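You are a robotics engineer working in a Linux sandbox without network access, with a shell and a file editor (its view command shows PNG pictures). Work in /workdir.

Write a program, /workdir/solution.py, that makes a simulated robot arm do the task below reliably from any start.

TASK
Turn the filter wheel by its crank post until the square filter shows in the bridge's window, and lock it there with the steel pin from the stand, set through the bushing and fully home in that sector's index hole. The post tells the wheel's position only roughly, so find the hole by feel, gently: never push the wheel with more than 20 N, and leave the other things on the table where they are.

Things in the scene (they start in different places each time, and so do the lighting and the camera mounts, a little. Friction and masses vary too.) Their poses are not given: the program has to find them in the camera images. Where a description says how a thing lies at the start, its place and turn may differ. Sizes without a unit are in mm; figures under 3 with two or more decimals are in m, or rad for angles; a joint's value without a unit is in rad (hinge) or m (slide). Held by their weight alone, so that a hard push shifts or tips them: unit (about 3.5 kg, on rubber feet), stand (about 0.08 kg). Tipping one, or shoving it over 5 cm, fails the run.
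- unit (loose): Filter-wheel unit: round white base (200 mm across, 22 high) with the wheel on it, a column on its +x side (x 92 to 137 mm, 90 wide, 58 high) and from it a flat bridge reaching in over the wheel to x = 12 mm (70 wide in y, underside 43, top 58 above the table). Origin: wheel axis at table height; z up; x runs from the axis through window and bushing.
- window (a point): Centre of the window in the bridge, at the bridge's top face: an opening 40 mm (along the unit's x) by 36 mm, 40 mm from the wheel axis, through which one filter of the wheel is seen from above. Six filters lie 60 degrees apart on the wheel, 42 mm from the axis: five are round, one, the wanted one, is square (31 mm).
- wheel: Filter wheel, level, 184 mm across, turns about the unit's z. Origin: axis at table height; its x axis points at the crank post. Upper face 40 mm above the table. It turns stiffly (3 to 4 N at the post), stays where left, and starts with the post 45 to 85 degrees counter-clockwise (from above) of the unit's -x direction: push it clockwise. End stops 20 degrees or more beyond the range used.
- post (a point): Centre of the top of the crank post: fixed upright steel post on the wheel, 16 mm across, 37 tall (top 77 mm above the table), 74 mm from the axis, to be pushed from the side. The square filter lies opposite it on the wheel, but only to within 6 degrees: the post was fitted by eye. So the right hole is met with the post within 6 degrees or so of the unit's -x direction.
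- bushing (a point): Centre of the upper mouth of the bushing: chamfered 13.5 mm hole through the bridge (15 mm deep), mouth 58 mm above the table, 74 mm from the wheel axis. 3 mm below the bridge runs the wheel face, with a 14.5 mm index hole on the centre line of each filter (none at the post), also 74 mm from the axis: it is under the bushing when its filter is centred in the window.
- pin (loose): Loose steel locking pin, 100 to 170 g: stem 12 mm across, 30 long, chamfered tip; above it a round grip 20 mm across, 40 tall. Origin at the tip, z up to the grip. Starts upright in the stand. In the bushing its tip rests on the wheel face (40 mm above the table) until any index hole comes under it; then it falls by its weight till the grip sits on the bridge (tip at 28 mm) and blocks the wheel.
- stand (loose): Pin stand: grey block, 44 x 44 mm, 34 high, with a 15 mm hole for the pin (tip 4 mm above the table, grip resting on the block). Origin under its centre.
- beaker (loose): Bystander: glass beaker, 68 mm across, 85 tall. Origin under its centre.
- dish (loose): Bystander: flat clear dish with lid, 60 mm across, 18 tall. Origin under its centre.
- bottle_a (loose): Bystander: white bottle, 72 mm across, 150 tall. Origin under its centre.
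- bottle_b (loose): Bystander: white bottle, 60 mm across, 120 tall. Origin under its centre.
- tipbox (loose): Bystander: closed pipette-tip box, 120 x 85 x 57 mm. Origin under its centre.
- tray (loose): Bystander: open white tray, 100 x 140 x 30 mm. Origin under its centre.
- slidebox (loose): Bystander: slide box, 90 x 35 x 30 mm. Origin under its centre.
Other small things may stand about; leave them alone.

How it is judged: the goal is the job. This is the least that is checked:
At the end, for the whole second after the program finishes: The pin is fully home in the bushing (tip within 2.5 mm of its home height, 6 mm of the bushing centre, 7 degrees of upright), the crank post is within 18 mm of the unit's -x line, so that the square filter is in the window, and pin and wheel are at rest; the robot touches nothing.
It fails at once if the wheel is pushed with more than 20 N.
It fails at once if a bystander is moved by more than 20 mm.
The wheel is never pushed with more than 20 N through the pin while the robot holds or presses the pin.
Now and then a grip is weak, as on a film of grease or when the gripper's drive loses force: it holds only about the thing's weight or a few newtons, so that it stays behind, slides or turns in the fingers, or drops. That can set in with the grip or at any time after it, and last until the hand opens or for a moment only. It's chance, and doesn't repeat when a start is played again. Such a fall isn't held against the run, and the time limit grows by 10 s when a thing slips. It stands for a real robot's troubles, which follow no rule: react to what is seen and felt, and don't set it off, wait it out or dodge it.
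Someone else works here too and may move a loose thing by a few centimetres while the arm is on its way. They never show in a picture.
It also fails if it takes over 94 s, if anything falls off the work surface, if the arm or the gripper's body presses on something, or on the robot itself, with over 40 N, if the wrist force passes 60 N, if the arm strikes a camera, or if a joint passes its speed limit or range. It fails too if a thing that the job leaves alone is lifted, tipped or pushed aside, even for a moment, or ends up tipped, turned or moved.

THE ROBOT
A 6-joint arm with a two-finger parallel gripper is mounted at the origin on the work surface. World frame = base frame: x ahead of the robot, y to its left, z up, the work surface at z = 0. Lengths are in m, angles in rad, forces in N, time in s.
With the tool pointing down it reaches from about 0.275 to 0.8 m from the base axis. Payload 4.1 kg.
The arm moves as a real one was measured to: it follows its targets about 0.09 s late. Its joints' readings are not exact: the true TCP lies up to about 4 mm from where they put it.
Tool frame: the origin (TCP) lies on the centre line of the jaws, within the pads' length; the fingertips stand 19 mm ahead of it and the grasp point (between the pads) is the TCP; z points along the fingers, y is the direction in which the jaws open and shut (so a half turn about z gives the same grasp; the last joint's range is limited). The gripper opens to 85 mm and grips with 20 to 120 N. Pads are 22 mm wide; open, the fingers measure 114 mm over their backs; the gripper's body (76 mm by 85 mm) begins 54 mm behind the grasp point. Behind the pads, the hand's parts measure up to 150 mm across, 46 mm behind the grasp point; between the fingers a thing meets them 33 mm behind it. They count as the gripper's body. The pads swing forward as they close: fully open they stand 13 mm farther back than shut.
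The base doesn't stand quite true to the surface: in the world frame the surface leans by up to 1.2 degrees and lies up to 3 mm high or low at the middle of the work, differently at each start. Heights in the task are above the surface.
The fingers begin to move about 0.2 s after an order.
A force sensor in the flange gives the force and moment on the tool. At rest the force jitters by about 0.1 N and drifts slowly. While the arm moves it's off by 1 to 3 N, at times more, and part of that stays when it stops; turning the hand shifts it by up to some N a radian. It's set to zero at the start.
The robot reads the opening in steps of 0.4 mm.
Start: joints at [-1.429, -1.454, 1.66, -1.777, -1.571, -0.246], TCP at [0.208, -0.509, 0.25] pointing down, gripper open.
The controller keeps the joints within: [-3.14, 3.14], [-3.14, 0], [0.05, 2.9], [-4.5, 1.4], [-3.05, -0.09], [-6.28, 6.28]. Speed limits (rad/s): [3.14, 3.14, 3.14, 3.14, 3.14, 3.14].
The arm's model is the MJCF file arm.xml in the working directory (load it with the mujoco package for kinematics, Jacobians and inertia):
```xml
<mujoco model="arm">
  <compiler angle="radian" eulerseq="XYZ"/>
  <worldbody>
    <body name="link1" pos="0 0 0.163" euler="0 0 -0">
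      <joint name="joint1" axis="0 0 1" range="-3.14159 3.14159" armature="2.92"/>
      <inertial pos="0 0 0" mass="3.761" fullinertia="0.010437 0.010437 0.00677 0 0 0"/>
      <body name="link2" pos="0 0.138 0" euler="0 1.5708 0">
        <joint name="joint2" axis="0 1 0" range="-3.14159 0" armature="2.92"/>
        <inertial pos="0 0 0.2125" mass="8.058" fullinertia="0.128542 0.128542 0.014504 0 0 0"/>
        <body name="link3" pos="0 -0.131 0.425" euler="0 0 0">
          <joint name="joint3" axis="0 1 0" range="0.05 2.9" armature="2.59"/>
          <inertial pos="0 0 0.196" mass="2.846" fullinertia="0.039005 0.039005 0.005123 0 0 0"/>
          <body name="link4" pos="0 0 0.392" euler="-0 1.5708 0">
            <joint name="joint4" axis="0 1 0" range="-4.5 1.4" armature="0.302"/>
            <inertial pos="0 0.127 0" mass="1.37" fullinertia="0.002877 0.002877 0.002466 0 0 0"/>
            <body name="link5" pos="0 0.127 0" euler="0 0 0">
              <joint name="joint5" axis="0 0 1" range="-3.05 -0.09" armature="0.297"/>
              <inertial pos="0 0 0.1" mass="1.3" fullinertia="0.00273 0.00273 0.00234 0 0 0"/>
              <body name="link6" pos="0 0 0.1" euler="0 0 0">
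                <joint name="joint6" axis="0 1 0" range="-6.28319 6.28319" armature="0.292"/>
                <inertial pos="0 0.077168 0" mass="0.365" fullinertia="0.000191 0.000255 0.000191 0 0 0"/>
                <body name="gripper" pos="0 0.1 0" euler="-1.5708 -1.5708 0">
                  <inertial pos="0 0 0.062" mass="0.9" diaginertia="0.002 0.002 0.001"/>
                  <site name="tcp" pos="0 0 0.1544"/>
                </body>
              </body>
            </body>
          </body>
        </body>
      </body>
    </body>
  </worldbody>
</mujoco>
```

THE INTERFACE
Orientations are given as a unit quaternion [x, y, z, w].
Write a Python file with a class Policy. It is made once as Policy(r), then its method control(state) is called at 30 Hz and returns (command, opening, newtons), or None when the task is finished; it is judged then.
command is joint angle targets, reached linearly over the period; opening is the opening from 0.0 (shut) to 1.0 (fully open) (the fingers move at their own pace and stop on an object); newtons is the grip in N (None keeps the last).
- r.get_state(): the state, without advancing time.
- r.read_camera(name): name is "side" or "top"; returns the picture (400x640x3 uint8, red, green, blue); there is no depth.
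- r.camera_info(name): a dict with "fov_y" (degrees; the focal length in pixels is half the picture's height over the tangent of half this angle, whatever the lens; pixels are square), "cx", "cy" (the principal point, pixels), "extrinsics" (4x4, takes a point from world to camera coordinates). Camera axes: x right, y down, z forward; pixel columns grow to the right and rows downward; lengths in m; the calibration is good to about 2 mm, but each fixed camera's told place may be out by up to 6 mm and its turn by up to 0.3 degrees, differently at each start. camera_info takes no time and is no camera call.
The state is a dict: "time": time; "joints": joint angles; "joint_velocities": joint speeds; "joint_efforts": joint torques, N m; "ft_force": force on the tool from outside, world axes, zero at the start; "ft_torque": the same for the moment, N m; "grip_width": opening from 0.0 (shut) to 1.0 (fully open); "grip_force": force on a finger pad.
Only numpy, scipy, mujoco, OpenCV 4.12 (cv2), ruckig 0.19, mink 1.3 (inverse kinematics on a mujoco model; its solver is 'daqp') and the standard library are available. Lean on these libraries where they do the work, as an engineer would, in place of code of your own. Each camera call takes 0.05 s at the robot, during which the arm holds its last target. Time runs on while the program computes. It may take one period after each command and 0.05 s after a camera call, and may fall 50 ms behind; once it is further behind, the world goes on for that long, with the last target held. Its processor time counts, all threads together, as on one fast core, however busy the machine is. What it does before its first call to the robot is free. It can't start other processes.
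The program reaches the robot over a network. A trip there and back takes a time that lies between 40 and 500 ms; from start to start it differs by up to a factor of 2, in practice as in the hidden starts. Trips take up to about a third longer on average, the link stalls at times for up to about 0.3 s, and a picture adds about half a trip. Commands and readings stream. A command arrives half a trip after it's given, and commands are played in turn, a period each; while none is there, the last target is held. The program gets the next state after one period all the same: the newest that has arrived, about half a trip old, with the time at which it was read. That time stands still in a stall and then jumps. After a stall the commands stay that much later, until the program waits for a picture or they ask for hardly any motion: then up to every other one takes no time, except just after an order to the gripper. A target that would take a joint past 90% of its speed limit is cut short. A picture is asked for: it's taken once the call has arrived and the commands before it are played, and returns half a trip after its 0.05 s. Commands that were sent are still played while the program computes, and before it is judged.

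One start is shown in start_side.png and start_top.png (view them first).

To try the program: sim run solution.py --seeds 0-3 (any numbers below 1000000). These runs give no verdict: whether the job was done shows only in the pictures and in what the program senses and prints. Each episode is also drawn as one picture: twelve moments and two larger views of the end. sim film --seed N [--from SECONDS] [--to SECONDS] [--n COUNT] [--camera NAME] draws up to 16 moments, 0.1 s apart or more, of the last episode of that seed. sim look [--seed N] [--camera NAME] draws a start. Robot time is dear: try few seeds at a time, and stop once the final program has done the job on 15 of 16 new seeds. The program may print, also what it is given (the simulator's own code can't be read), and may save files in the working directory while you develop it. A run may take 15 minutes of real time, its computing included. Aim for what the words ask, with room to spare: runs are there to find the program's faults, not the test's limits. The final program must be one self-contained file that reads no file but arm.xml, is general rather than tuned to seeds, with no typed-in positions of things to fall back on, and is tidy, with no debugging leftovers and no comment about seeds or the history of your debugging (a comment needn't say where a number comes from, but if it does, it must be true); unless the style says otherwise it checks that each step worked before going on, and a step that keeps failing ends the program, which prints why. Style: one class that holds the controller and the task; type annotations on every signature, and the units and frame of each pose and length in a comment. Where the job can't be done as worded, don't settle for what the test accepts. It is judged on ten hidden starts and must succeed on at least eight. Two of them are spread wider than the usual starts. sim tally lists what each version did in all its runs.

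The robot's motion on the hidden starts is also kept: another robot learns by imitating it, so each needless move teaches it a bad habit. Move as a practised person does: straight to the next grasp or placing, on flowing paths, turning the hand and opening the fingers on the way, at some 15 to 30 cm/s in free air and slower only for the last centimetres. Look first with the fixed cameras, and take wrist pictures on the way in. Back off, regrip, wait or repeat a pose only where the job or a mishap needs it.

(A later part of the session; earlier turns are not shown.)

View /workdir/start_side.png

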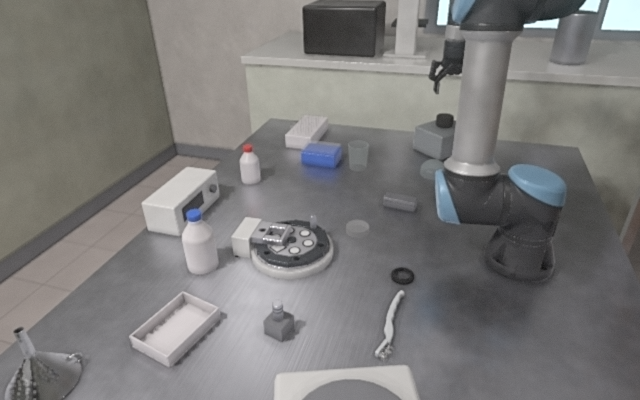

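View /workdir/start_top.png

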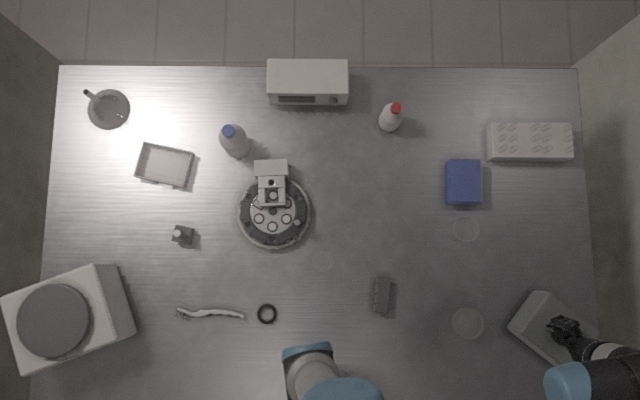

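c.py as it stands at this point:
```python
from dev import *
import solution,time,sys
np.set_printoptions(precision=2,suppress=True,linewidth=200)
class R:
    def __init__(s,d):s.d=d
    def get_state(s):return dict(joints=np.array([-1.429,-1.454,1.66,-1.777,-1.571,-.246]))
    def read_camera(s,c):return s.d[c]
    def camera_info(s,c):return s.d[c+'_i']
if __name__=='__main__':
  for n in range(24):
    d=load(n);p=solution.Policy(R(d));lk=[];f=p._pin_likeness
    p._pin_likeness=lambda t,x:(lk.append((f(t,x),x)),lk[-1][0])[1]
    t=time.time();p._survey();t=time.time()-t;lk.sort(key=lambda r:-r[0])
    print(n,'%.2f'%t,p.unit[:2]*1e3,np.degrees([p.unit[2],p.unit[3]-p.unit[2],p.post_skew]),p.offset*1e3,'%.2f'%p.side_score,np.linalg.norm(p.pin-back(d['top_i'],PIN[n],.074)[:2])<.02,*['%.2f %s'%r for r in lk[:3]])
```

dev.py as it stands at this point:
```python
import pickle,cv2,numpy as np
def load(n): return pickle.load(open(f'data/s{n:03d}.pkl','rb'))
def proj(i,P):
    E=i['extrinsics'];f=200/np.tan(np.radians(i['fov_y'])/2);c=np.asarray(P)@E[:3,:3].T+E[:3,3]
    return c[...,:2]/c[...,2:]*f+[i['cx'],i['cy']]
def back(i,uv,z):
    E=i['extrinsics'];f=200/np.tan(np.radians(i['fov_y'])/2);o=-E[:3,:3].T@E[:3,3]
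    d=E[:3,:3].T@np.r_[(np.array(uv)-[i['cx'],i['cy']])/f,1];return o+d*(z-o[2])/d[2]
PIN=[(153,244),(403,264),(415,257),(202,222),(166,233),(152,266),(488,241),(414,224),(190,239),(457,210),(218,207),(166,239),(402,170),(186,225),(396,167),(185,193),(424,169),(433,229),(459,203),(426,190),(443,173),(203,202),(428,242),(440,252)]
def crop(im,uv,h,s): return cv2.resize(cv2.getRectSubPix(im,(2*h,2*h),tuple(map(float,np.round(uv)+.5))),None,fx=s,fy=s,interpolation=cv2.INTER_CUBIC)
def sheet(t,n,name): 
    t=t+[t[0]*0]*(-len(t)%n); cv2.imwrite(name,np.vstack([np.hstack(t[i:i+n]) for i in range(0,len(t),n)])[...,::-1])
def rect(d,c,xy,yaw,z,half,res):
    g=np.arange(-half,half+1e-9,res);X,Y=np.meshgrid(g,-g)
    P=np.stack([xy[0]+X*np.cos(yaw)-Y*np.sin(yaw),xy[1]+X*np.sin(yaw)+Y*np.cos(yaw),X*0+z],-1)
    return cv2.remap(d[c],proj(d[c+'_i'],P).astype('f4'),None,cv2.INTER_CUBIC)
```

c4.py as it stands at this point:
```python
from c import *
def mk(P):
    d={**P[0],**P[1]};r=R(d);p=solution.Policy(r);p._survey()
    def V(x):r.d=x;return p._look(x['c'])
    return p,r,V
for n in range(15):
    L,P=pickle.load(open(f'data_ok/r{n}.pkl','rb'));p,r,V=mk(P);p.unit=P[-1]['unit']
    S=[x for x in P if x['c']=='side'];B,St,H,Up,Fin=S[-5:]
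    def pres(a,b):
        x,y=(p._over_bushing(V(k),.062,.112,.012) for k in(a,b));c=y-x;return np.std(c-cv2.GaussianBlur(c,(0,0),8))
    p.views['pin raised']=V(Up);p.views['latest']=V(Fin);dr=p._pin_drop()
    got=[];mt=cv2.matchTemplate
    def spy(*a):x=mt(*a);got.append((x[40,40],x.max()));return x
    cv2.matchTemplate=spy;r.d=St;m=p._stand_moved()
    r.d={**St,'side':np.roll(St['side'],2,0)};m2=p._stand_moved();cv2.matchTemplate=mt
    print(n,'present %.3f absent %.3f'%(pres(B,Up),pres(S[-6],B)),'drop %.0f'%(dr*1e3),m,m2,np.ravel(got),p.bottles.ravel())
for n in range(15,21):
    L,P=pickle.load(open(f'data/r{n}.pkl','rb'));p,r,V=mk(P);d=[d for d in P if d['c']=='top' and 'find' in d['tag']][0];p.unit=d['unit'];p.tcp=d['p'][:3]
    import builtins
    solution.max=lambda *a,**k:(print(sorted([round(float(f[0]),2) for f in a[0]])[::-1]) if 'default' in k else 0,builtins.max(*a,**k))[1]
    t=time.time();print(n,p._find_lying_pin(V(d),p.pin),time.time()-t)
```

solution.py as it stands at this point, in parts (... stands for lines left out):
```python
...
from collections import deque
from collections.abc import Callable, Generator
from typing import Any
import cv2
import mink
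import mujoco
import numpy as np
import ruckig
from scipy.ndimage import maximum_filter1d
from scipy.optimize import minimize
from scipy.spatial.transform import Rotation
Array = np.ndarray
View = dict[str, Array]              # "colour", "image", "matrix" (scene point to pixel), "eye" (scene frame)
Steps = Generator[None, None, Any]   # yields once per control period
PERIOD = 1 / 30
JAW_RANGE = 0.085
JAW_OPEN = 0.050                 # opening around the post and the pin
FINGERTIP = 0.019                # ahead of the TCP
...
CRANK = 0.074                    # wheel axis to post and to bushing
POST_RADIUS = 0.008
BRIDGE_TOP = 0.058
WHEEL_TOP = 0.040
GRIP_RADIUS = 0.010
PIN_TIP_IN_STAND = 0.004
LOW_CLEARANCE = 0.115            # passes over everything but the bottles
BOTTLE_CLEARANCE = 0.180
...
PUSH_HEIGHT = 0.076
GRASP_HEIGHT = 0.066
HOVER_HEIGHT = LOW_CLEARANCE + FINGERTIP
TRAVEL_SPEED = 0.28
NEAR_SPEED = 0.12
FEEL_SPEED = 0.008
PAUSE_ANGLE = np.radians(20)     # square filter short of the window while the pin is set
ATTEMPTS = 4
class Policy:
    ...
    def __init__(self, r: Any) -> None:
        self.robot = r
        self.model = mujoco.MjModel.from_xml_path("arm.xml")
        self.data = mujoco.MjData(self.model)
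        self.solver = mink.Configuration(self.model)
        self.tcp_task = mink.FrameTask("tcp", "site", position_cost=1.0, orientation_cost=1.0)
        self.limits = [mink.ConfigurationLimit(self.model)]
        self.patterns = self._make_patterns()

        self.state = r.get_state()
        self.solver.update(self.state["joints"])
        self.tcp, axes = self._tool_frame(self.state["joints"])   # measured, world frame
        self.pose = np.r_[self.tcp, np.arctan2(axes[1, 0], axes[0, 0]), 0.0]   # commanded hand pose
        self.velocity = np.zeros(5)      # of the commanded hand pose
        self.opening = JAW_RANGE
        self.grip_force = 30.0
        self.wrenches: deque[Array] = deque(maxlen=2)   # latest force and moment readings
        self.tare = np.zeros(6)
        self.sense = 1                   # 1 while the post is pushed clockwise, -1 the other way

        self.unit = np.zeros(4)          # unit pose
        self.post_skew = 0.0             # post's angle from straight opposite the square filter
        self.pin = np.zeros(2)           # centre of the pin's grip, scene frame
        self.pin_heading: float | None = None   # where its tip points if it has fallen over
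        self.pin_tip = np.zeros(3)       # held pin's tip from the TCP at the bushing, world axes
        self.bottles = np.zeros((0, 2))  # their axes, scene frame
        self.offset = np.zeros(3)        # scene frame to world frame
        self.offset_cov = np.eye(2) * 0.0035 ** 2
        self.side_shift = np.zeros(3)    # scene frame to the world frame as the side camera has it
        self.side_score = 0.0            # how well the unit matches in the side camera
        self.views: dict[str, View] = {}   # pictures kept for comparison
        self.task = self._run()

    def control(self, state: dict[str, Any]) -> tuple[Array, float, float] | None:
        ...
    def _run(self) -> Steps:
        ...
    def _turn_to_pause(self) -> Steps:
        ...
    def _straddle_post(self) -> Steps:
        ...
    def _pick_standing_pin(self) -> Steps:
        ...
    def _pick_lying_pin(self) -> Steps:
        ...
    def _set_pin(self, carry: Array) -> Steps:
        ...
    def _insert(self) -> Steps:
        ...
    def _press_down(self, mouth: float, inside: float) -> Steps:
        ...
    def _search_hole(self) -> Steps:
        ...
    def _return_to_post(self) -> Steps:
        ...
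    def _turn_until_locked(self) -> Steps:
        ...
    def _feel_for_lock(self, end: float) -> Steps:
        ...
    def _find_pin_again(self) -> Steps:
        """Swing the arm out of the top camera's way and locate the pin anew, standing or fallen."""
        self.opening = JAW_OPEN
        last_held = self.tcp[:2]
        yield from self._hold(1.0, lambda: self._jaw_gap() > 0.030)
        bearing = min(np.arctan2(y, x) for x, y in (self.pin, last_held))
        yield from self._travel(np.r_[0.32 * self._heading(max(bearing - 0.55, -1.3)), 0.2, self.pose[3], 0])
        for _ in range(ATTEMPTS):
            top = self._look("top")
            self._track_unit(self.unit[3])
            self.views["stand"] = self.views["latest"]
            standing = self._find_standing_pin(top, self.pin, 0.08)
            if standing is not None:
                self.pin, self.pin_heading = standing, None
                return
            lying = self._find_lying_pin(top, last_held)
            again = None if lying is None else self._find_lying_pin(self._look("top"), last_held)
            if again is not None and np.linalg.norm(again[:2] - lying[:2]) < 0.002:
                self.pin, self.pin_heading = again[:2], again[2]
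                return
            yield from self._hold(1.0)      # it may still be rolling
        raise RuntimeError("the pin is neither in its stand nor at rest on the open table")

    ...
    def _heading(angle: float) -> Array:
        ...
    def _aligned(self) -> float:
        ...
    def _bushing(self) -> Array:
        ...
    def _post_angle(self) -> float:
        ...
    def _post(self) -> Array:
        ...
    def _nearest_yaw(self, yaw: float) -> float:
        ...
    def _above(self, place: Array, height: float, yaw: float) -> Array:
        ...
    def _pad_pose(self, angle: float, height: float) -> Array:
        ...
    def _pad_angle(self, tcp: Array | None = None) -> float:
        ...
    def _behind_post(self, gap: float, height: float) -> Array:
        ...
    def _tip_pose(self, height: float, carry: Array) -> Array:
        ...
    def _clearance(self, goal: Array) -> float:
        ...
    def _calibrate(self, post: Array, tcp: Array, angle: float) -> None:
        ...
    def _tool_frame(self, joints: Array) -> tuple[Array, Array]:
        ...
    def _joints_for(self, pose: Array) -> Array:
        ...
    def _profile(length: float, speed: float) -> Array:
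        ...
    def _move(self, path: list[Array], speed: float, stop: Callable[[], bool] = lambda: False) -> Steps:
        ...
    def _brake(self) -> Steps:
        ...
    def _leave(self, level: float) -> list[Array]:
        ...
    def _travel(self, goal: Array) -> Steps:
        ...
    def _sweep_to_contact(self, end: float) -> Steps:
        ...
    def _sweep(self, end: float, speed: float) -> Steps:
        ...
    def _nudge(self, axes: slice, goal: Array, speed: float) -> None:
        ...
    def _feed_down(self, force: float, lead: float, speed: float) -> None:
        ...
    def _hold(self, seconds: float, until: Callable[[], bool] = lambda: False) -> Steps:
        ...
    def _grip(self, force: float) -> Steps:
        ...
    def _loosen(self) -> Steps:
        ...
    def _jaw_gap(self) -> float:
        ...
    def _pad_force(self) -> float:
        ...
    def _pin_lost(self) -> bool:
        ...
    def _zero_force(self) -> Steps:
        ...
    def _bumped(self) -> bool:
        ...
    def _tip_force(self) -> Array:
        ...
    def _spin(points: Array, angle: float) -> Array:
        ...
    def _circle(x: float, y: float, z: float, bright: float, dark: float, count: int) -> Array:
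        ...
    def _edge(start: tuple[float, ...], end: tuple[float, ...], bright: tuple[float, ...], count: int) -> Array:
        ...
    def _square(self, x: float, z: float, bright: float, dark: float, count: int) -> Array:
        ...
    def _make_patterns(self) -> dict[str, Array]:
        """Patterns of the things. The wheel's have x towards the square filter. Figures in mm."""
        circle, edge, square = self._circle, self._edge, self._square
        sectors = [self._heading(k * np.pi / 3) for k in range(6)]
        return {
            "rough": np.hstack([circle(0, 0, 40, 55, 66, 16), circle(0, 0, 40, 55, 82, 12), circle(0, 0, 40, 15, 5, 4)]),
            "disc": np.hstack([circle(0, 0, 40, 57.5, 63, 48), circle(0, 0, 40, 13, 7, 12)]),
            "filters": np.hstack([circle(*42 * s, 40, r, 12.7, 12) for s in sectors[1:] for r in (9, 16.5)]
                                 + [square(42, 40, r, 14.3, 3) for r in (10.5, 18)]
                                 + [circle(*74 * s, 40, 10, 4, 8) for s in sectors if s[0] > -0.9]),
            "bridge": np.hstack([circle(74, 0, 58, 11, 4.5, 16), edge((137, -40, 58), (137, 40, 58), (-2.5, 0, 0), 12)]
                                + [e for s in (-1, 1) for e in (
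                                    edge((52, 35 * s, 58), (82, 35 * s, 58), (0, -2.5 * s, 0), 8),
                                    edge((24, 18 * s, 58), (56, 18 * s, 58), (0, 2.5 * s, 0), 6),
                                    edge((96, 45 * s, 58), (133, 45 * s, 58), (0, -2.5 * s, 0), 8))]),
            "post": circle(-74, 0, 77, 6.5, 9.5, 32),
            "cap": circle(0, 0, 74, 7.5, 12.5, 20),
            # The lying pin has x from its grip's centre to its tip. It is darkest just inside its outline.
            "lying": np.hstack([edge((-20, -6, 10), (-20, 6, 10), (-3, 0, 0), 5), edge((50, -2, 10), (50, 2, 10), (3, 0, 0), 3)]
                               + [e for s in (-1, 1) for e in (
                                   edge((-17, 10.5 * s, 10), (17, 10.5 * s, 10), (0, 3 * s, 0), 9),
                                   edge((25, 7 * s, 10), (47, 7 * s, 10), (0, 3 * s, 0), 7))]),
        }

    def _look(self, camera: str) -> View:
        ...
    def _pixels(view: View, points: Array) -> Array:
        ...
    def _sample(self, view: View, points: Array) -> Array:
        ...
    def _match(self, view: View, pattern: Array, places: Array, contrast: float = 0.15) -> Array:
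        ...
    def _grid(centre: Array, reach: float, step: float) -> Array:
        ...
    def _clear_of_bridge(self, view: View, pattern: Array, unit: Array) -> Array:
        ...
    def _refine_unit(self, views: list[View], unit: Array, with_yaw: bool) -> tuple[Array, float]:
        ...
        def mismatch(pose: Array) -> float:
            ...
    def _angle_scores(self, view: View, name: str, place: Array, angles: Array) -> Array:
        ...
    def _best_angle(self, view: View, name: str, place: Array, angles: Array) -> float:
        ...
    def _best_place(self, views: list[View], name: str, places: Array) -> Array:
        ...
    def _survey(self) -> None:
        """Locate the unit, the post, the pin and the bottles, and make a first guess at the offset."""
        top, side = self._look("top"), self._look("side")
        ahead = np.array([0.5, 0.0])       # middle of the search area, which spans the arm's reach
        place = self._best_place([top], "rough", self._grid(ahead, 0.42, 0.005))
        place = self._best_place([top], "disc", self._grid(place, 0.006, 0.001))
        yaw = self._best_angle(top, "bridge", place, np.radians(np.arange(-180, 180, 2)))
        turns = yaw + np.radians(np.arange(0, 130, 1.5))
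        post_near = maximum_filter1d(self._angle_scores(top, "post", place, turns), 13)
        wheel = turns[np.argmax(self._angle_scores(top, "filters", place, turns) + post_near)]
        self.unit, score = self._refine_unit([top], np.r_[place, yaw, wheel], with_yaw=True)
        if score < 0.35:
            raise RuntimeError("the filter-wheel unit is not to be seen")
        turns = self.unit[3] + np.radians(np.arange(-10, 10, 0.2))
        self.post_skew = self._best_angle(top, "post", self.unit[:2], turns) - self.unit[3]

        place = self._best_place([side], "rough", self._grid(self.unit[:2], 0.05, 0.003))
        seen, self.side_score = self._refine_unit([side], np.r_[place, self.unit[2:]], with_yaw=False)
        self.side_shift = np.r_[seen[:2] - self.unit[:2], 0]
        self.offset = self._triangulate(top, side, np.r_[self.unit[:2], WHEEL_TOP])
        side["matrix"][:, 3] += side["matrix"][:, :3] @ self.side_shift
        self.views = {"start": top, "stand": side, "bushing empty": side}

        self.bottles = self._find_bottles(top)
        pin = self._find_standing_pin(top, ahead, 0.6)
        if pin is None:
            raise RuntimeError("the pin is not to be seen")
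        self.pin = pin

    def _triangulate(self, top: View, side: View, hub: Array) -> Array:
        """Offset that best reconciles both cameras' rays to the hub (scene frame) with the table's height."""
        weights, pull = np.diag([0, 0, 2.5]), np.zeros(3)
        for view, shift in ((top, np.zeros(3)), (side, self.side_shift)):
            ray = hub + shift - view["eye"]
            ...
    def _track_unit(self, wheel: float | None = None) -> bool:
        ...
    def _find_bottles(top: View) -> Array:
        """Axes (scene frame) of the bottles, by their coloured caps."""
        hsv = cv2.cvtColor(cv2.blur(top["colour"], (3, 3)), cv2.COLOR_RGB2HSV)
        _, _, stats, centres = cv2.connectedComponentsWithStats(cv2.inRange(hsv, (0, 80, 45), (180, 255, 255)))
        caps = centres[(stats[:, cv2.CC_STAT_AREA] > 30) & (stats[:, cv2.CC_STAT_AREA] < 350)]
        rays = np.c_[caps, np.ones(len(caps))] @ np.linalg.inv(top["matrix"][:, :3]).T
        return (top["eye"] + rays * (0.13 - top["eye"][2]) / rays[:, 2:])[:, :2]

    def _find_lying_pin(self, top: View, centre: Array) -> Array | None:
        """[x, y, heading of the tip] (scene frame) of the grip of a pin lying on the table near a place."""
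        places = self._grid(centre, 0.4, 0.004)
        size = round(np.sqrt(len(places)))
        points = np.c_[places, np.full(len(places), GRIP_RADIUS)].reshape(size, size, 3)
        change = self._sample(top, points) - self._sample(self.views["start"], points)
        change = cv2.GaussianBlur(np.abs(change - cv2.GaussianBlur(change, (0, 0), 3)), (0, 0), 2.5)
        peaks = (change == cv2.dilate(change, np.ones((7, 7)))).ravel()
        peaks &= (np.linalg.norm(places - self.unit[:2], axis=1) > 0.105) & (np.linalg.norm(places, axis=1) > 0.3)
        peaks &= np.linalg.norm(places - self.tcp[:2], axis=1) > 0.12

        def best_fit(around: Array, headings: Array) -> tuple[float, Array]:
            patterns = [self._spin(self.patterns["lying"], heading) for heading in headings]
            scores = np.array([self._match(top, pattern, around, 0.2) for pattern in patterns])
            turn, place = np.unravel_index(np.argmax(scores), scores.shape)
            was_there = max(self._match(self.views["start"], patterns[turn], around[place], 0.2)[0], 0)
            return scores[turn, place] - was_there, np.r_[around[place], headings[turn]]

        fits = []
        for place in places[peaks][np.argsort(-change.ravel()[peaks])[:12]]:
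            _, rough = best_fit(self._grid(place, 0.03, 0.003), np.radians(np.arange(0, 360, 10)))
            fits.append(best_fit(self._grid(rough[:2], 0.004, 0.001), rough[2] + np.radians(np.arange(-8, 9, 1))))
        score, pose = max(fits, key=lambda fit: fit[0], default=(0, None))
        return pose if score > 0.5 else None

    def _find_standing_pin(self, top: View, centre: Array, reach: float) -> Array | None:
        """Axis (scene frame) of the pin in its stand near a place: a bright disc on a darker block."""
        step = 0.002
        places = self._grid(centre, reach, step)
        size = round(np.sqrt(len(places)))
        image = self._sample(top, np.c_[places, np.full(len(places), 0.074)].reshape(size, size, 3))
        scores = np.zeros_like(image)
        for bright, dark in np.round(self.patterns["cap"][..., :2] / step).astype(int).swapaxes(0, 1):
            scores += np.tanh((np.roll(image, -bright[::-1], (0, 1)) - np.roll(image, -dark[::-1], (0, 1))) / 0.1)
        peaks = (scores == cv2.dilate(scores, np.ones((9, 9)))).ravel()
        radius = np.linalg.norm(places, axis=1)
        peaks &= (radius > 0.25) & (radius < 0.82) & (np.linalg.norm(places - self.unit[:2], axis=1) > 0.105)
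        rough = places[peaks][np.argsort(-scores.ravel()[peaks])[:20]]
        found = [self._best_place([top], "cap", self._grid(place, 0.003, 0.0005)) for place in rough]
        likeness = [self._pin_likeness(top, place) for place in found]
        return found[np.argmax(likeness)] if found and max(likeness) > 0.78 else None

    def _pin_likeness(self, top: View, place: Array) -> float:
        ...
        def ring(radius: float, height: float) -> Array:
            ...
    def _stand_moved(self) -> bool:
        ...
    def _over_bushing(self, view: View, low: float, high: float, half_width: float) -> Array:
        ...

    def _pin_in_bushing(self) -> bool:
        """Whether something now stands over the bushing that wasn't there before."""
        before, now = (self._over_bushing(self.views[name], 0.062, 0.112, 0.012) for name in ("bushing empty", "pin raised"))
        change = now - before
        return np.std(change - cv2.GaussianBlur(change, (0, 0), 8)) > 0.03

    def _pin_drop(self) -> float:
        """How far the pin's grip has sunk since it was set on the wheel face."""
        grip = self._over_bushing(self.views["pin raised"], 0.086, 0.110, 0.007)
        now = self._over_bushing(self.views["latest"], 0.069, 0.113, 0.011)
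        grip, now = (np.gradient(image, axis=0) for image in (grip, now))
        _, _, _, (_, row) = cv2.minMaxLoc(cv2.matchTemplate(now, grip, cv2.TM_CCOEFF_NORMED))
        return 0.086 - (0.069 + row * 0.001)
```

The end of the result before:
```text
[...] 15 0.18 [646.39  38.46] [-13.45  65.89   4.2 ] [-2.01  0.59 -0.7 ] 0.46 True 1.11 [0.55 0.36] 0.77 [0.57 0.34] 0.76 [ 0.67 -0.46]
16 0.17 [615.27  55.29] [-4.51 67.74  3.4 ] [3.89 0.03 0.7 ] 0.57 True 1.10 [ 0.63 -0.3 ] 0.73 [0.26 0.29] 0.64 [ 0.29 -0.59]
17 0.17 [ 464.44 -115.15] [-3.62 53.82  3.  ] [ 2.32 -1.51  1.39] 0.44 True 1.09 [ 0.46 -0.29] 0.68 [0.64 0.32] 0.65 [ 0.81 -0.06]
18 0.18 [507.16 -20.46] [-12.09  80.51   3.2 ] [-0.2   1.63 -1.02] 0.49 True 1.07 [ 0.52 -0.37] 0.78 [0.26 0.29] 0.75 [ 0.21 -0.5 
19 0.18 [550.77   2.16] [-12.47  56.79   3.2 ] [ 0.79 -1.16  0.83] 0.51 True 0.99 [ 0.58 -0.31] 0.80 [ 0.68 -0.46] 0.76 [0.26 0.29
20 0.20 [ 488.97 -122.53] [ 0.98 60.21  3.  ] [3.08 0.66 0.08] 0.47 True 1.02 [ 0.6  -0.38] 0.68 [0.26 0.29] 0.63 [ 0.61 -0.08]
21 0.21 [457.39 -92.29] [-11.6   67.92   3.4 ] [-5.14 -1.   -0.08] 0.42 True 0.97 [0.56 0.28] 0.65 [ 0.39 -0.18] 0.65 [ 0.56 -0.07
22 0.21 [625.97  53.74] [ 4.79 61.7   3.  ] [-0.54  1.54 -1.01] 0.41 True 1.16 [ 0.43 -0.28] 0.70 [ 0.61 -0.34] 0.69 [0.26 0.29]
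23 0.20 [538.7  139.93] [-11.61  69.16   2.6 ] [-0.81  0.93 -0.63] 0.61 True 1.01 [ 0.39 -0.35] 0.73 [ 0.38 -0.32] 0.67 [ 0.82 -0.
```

```bash
cd /workdir; cat > ed.py <<'E'
s=open('solution.py').read()
def between(a,b,new):
    global s
    i=s.index(a);j=s.index(b,i) if b else len(s);s=s[:i]+new+s[j:]
def rep(a,b):
    global s
    assert a in s,a
    s=s.replace(a,b)
def save():open('solution.py','w').write(s)
E
python - <<'E'
from ed import *
between('        _, _, stats, centres','        rays = np.c_[caps','''        coloured = cv2.morphologyEx(cv2.inRange(hsv, (0, 60, 30), (180, 255, 255)), cv2.MORPH_OPEN, np.ones((5, 5)))
        _, _, stats, centres = cv2.connectedComponentsWithStats(coloured)
        caps = centres[stats[:, cv2.CC_STAT_AREA] < 350]
''')
rep('''        peaks &= (np.linalg.norm(places - self.unit[:2], axis=1) > 0.105) & (np.linalg.norm(places, axis=1) > 0.3)
        peaks &= np.linalg.norm(places - self.tcp[:2], axis=1) > 0.12
''','''        # Leave out what has changed for other reasons: the arm and the unit, both then and now.
        taken = [(np.zeros(2), 0.3), (self.tcp[:2], 0.12), (self.first_tcp[:2], 0.2)]
        for unit in (self.first_unit, self.unit):
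            taken += [(unit[:2], 0.108), (unit[:2] + 0.105 * self._heading(unit[2]), 0.055)]
        for middle, radius in taken:
            peaks &= np.linalg.norm(places - middle, axis=1) > radius
''')
rep('''                               + [e for s in (-1, 1) for e in (
                                   edge((-17''','''                               + [e for s in (-1, 1) for e in (
                                   edge((-15, 4 * s, 10), (15, 4 * s, 10), (0, -4 * s, 0), 4),
                                   edge((-17''')
rep("It is darkest just inside its outline.","Its flanks look darker than its ridge.")
rep("        self.velocity = np.zeros(5) ","        self.first_tcp = self.tcp\n        self.velocity = np.zeros(5) ")
rep("        self.post_skew = 0.0 ","        self.first_unit = np.zeros(4)    # unit pose in the first pictures\n        self.post_skew = 0.0 ")
rep('''        self.bottles = self._find_bottles(top)
        pin = self._find_standing_pin(top, ahead, 0.6)
        if pin is None:
            raise RuntimeError("the pin is not to be seen")
        self.pin = pin
''','''        self.first_unit = self.unit.copy()
        self.bottles = self._find_bottles(top)
        self.pin, likeness = self._find_standing_pin(top, ahead, 0.6)
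        if likeness < 0.75:
            raise RuntimeError("the pin is not to be seen")
''')
rep('reach: float) -> Array | None:\n        """Axis (scene frame) of the pin in its stand near a place: a bright disc on a darker block."""','reach: float) -> tuple[Array, float]:\n        """Axis (scene frame) and likeness of the pin in its stand near a place: a bright disc on a darker block."""')
rep('''        likeness = [self._pin_likeness(top, place) for place in found]
        return found[np.argmax(likeness)] if found and max(likeness) > 0.78 else None''','''        return max(((place, self._pin_likeness(top, place)) for place in found), key=lambda pin: pin[1], default=(centre, 0))''')
between('            standing = self._find_standing_pin','            yield from self._hold(1.0)      #','''            standing, likeness = self._find_standing_pin(top, self.pin, 0.08)
            lying = None if likeness > 0.88 else self._find_lying_pin(top, last_held)
            if lying is None and likeness > 0.78:
                self.pin, self.pin_heading = standing, None
                return
            again = None if lying is None else self._find_lying_pin(self._look("top"), last_held)
            if again is not None and np.linalg.norm(again[:2] - lying[:2]) < 0.002:
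                self.pin, self.pin_heading = again[:2], again[2]
                return
''')
rep("> 0.03\n\n    def _pin_drop","> 0.04\n\n    def _pin_drop")
save()
E
cat > c4.py <<'E'
from c import *
import builtins
def mk(P):
    d={**P[0],**P[1]};r=R(d);p=solution.Policy(r);p._survey()
    def V(x):r.d=x;return p._look(x['c'])
    return p,r,V
for n in range(24):
    p=solution.Policy(R(load(n)));p._survey();print(p.bottles.ravel(),end=' ')
for n in range(15,21):
    L,P=pickle.load(open(f'data/r{n}.pkl','rb'));p,r,V=mk(P);d=[d for d in P if d['c']=='top' and 'find' in d['tag']][0];p.unit=d['unit'];p.tcp=d['p'][:3]
    print(p._find_standing_pin(V(d),p.pin,.08))
    solution.max=lambda *a,**k:(print(sorted([round(float(f[0]),2) for f in a[0]])[::-1]) if 'default' in k else 0,builtins.max(*a,**k))[1]
    t=time.time();print(n,p._find_lying_pin(V(d),p.pin),time.time()-t);solution.max=builtins.max
E
python c4.py
```

```text
[ 0.76 -0.19  0.72  0.26  0.12 -0.76  0.07 -0.09  0.07 -0.58] [ 0.77  0.24  0.73 -0.17  0.14 -0.76  0.13 -0.56  0.08 -0.06  0.06 -0.09] [ 0.8  -0.16  0.73  0.26] [ 0.77 -0.2   0.7   0.21  0.13 -0.76  0.07  0.04] [ 0.74 -0.14  0.72  0.2   0.12 -0.75  0.13 -0.56] [ 0.77 -0.19  0.73  0.25] [ 0.76 -0.17  0.73  0.28  0.11 -0.57  0.09 -0.79] [ 0.76 -0.15  0.73  0.19] [ 0.77 -0.22  0.75  0.25] [ 0.79 -0.16  0.77  0.27  0.07 -0.1 ] [ 0.78 -0.15  0.76  0.24  0.04 -0.09  0.05 -0.54  0.05 -0.57] [ 0.76  0.25  0.75 -0.16  0.14 -0.59  0.12 -0.76  0.07 -0.09  0.05  0.01] [ 0.76 -0.14  0.73  0.29  0.12 -0.05  0.1  -0.  ] [ 0.78  0.28  0.74 -0.17] [ 0.77 -0.14  0.74  0.29] [ 0.78 -0.13  0.77  0.27  0.13 -0.75  0.08 -0.05  0.05  0.03  0.05 -0.1 ] [ 0.77 -0.22  0.75  0.21  0.11 -0.75  0.1  -0.02] [ 0.78 -0.19  0.75  0.27  0.1  -0.75  0.06 -0.01  0.05 -0.1 ] [ 0.79 -0.21  0.77  0.23  0.15 -0.75  0.12 -0.76  0.09 -0.57] [ 0.8  -0.12  0.76  0.22  0.55 -0.41  0.09  0.05] [ 0.74  0.2   0.74 -0.18] [ 0.76 -0.16  0.12 -0.59  0.08 -0.55  0.08 -0.61  0.07 -0.6   0.08 -0.09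] [ 0.75 -0.16  0.73  0.25] [ 0.74 -0.15  0.71  0.27] (array([0.57, 0.36]), np.float64(0.7522776395082473))
[0.75, 0.75, 0.29, 0.11, 0.1, 0.08, 0.08, 0.04, 0.04, 0.01, 0.01, -0.03]
15 [0.55 0.23 5.32] 0.6060600280761719
(array([ 0.61, -0.27]), np.float64(0.745737232081592))
[0.56, 0.21, 0.12, 0.03, 0.02, 0.02, 0.02, 0.02, 0.02, 0.01, 0.01, 0.0]
16 [ 0.83 -0.13  3.93] 0.6151278018951416
(array([ 0.47, -0.29]), np.float64(0.5288605914451182))
[0.24, 0.22, 0.15, 0.04, 0.03, 0.02, 0.02, 0.02, 0.01, 0.01, -0.1, -0.1]
17 None 0.6480386257171631
(array([ 0.52, -0.35]), np.float64(0.7231854227681955))
[0.59, 0.32, 0.24, 0.22, 0.11, 0.03, 0.02, 0.0, -0.01, -0.01, -0.01, -0.03]
18 [ 0.54 -0.28  4.21] 0.6422169208526611
(array([ 0.58, -0.31]), np.float64(1.0226322665810585))
[0.12, 0.08, 0.05, 0.04, 0.03, 0.03, 0.01, 0.01, 0.01, 0.01, 0.01, 0.0]
19 None 0.6363852024078369
(array([ 0.6 , -0.38]), np.float64(0.9600078083574772))
[0.17, 0.13, 0.11, 0.06, 0.04, 0.04, 0.03, 0.03, 0.01, 0.01, 0.01, 0.0]
20 None 0.6426029205322266
```

```bash
cd /workdir; cat > c5.py <<'E'
from c import *
from dev import *
T=[]
for n,x in((15,[0.55,0.23,5.32]),(16,[.83,-.13,3.93]),(18,[.54,-.28,4.21])):
    L,P=pickle.load(open(f'data/r{n}.pkl','rb'));d=[d for d in P if d['c']=='top' and 'find' in d['tag']][0]
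    p=solution.Policy(R({**P[0],**P[1]}));p._survey();p.robot.d=d;p.unit=d['unit'];p.tcp=d['p'][:3];x=p._find_lying_pin(p._look('top'),p.pin)
    im=np.clip(rect(d,'top',x[:2],x[2],.01,.07,.00025)*1.5,0,255).astype('u1')
    cv2.polylines(im,[(np.array([[-20,10],[20,10],[20,6],[50,6],[50,-6],[20,-6],[20,-10],[-20,-10]])*4+280)],True,(255,0,0),1);T.append(im)
sheet(T,3,'pics/z.png')
for n in range(24):
    im=load(n)['top'];hsv=cv2.cvtColor(cv2.blur(im,(3,3)),cv2.COLOR_RGB2HSV)
    m=cv2.morphologyEx(cv2.inRange(hsv,(0,80,45),(180,255,255)),cv2.MORPH_CLOSE,np.ones((9,9)))
    _,_,st,c=cv2.connectedComponentsWithStats(m);print([(int(s[4]),*map(int,k)) for s,k in zip(st,c) if 15<s[4]<600 and 70<k[1]<300])
E
python c5.py
```

View /workdir/pics/z.png

```text
[(88, 381, 110), (111, 204, 127)]
[(99, 220, 109), (87, 376, 120)]
[(83, 373, 100), (87, 209, 122)]
[(90, 396, 103), (53, 238, 126), (153, 437, 173)]
[(84, 369, 122), (89, 240, 128), (75, 445, 164)]
[(81, 382, 101), (111, 211, 120)]
[(84, 376, 113), (77, 197, 126)]
[(82, 379, 109), (76, 243, 119)]
[(88, 392, 110), (99, 211, 113), (59, 427, 145)]
[(82, 371, 102), (90, 205, 116), (115, 423, 160)]
[(84, 366, 98), (92, 215, 101)]
[(104, 220, 112), (69, 379, 115), (220, 429, 148)]
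[(79, 367, 113), (100, 196, 120), (281, 432, 159)]
[(80, 203, 105), (78, 379, 119)]
[(65, 368, 99), (103, 199, 106), (120, 422, 156)]
[(44, 370, 100), (85, 216, 104)]
[(82, 398, 110), (99, 230, 121)]
[(84, 397, 100), (97, 217, 107)]
[(81, 399, 94), (117, 229, 101)]
[(80, 357, 103), (60, 225, 115), (201, 473, 197)]
[(102, 229, 114), (74, 377, 117)]
[(72, 368, 117), (24, 432, 171)]
[(80, 380, 111)]
[(103, 208, 122), (141, 426, 157)]
```

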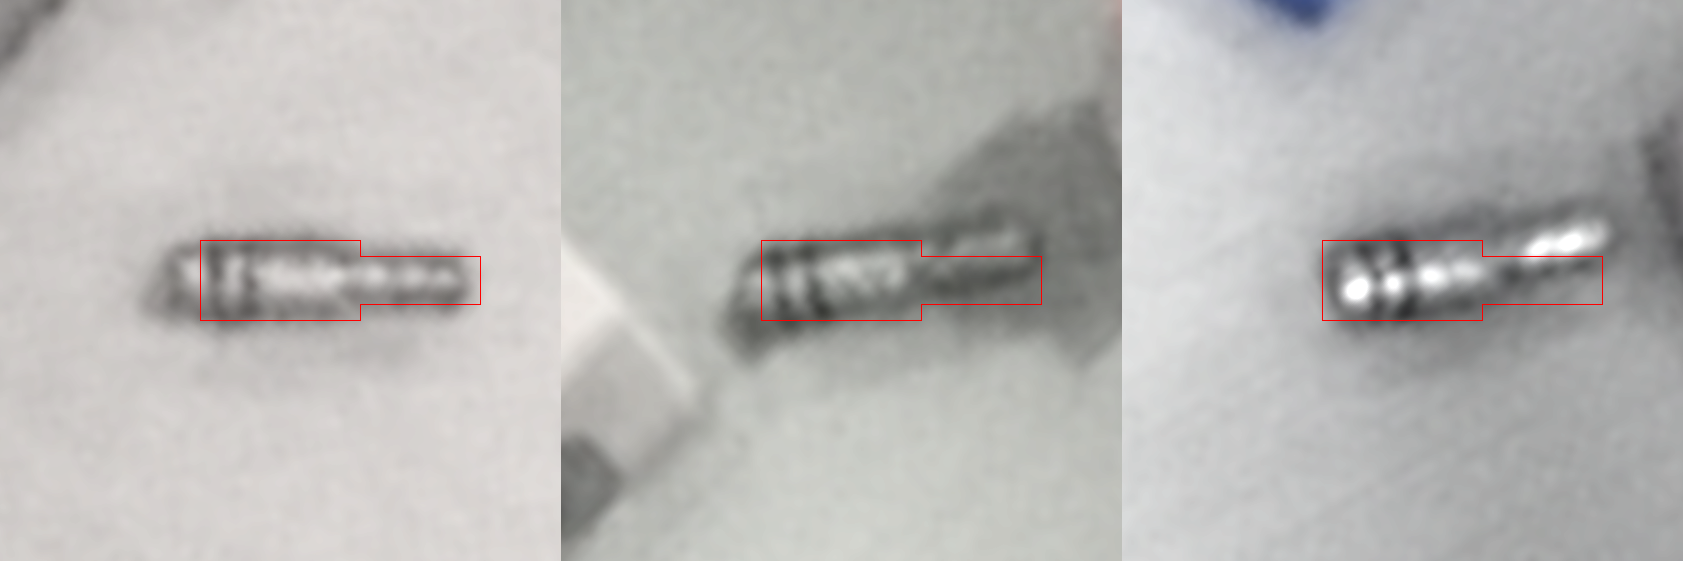

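```bash
cd /workdir; python - <<'E'
from ed import *
between('            # The lying pin has x','        }\n','''            # The lying pin has x from its grip's centre to its tip: a bright ridge, dark flanks and two grooves.
            "lying": np.hstack([edge((x + s, -5, 18), (x + s, 5, 18), (s, 0, 0), 3) for x in (-10, -2) for s in (-2, 2)]
                               + [e for s in (-1, 1) for e in (
                                   edge((2, 4 * s, 15), (17, 4 * s, 15), (0, -4 * s, 0), 5),
                                   edge((25, 2.7 * s, 13), (47, 2.7 * s, 13), (0, -2.7 * s, 0), 7),
                                   edge((-17, 11 * s, 10), (17, 11 * s, 10), (0, 3 * s, 0), 6),
                                   edge((25, 8 * s, 10), (47, 8 * s, 10), (0, 3 * s, 0), 4))]),
''')
between('        hsv = cv2.cvtColor','        rays = np.c_[caps','''        colour = cv2.blur(top["colour"], (3, 3)).astype(np.float32) + 20
        colour /= np.median(colour[::8, ::8], axis=(0, 1))
        tint = np.abs(np.log(colour[..., 0] / colour[..., 2]))
        _, _, stats, centres = cv2.connectedComponentsWithStats((tint > 0.18).astype(np.uint8))
        caps = centres[(stats[:, cv2.CC_STAT_AREA] > 40) & (stats[:, cv2.CC_STAT_AREA] < 350)]
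''')
rep("self._grid(place, 0.03, 0.003), np.radians(np.arange(0, 360, 10))","self._grid(place, 0.03, 0.002), np.radians(np.arange(0, 360, 8))")
rep("[:12]]","[:6]]")
save()
E
sed -i '/^for n in range(24)/,$d' c5.py; python c5.py; sed -i 's/print(p.bottles.ravel(),end=. .)/print(p.bottles[np.hypot(*p.bottles.T)>.3].ravel())/' c4.py; python c4.py
```

View /workdir/pics/z.png

```text
[ 0.76 -0.19  0.72  0.26]
[ 0.77  0.24  0.73 -0.17]
[ 0.8  -0.16  0.73  0.26]
[ 0.77 -0.2   0.7   0.21  0.13 -0.76]
[ 0.74 -0.14  0.72  0.2 ]
[ 0.77 -0.19  0.73  0.25]
[ 0.76 -0.17  0.73  0.28]
[ 0.76 -0.15  0.73  0.19  0.13 -0.74]
[ 0.77 -0.22  0.75  0.25]
[ 0.79 -0.16  0.77  0.27]
[ 0.78 -0.15  0.76  0.24]
[ 0.76  0.25  0.75 -0.16  0.13 -0.76]
[ 0.76 -0.14  0.73  0.29]
[ 0.78  0.28  0.74 -0.17]
[ 0.77 -0.14  0.74  0.29]
[ 0.78 -0.13  0.77  0.27]
[ 0.77 -0.22  0.75  0.21  0.12 -0.75]
[ 0.78 -0.19  0.75  0.27  0.1  -0.75]
[ 0.79 -0.21  0.77  0.23]
[ 0.8  -0.12  0.76  0.22]
[ 0.74  0.2   0.74 -0.18]
[ 0.76 -0.16]
[ 0.75 -0.16  0.73  0.25]
[ 0.74 -0.15  0.71  0.27]
(array([0.57, 0.36]), np.float64(0.7522776395082473))
[0.7, 0.66, 0.2, 0.07, 0.06, 0.03]
15 [0.54 0.24 5.32] 0.9915473461151123
(array([ 0.61, -0.27]), np.float64(0.745737232081592))
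[0.66, 0.16, 0.03, 0.03, 0.01, -0.03]
16 [ 0.83 -0.13  4.14] 0.915147066116333
(array([ 0.47, -0.29]), np.float64(0.5288605914451182))
[0.08, 0.02, 0.02, 0.02, 0.02, 0.01]
17 None 0.9437222480773926
(array([ 0.52, -0.35]), np.float64(0.7231854227681955))
[0.72, 0.22, 0.14, 0.13, 0.01, -0.06]
18 [ 0.54 -0.28  4.42] 0.9115867614746094
(array([ 0.58, -0.31]), np.float64(1.0226322665810585))
[0.1, 0.07, 0.06, 0.05, 0.03, 0.01]
19 None 0.9513976573944092
(array([ 0.6 , -0.38]), np.float64(0.9600078083574772))
[0.06, 0.06, 0.05, 0.02, 0.01, -0.01]
20 None 0.9282875061035156
```

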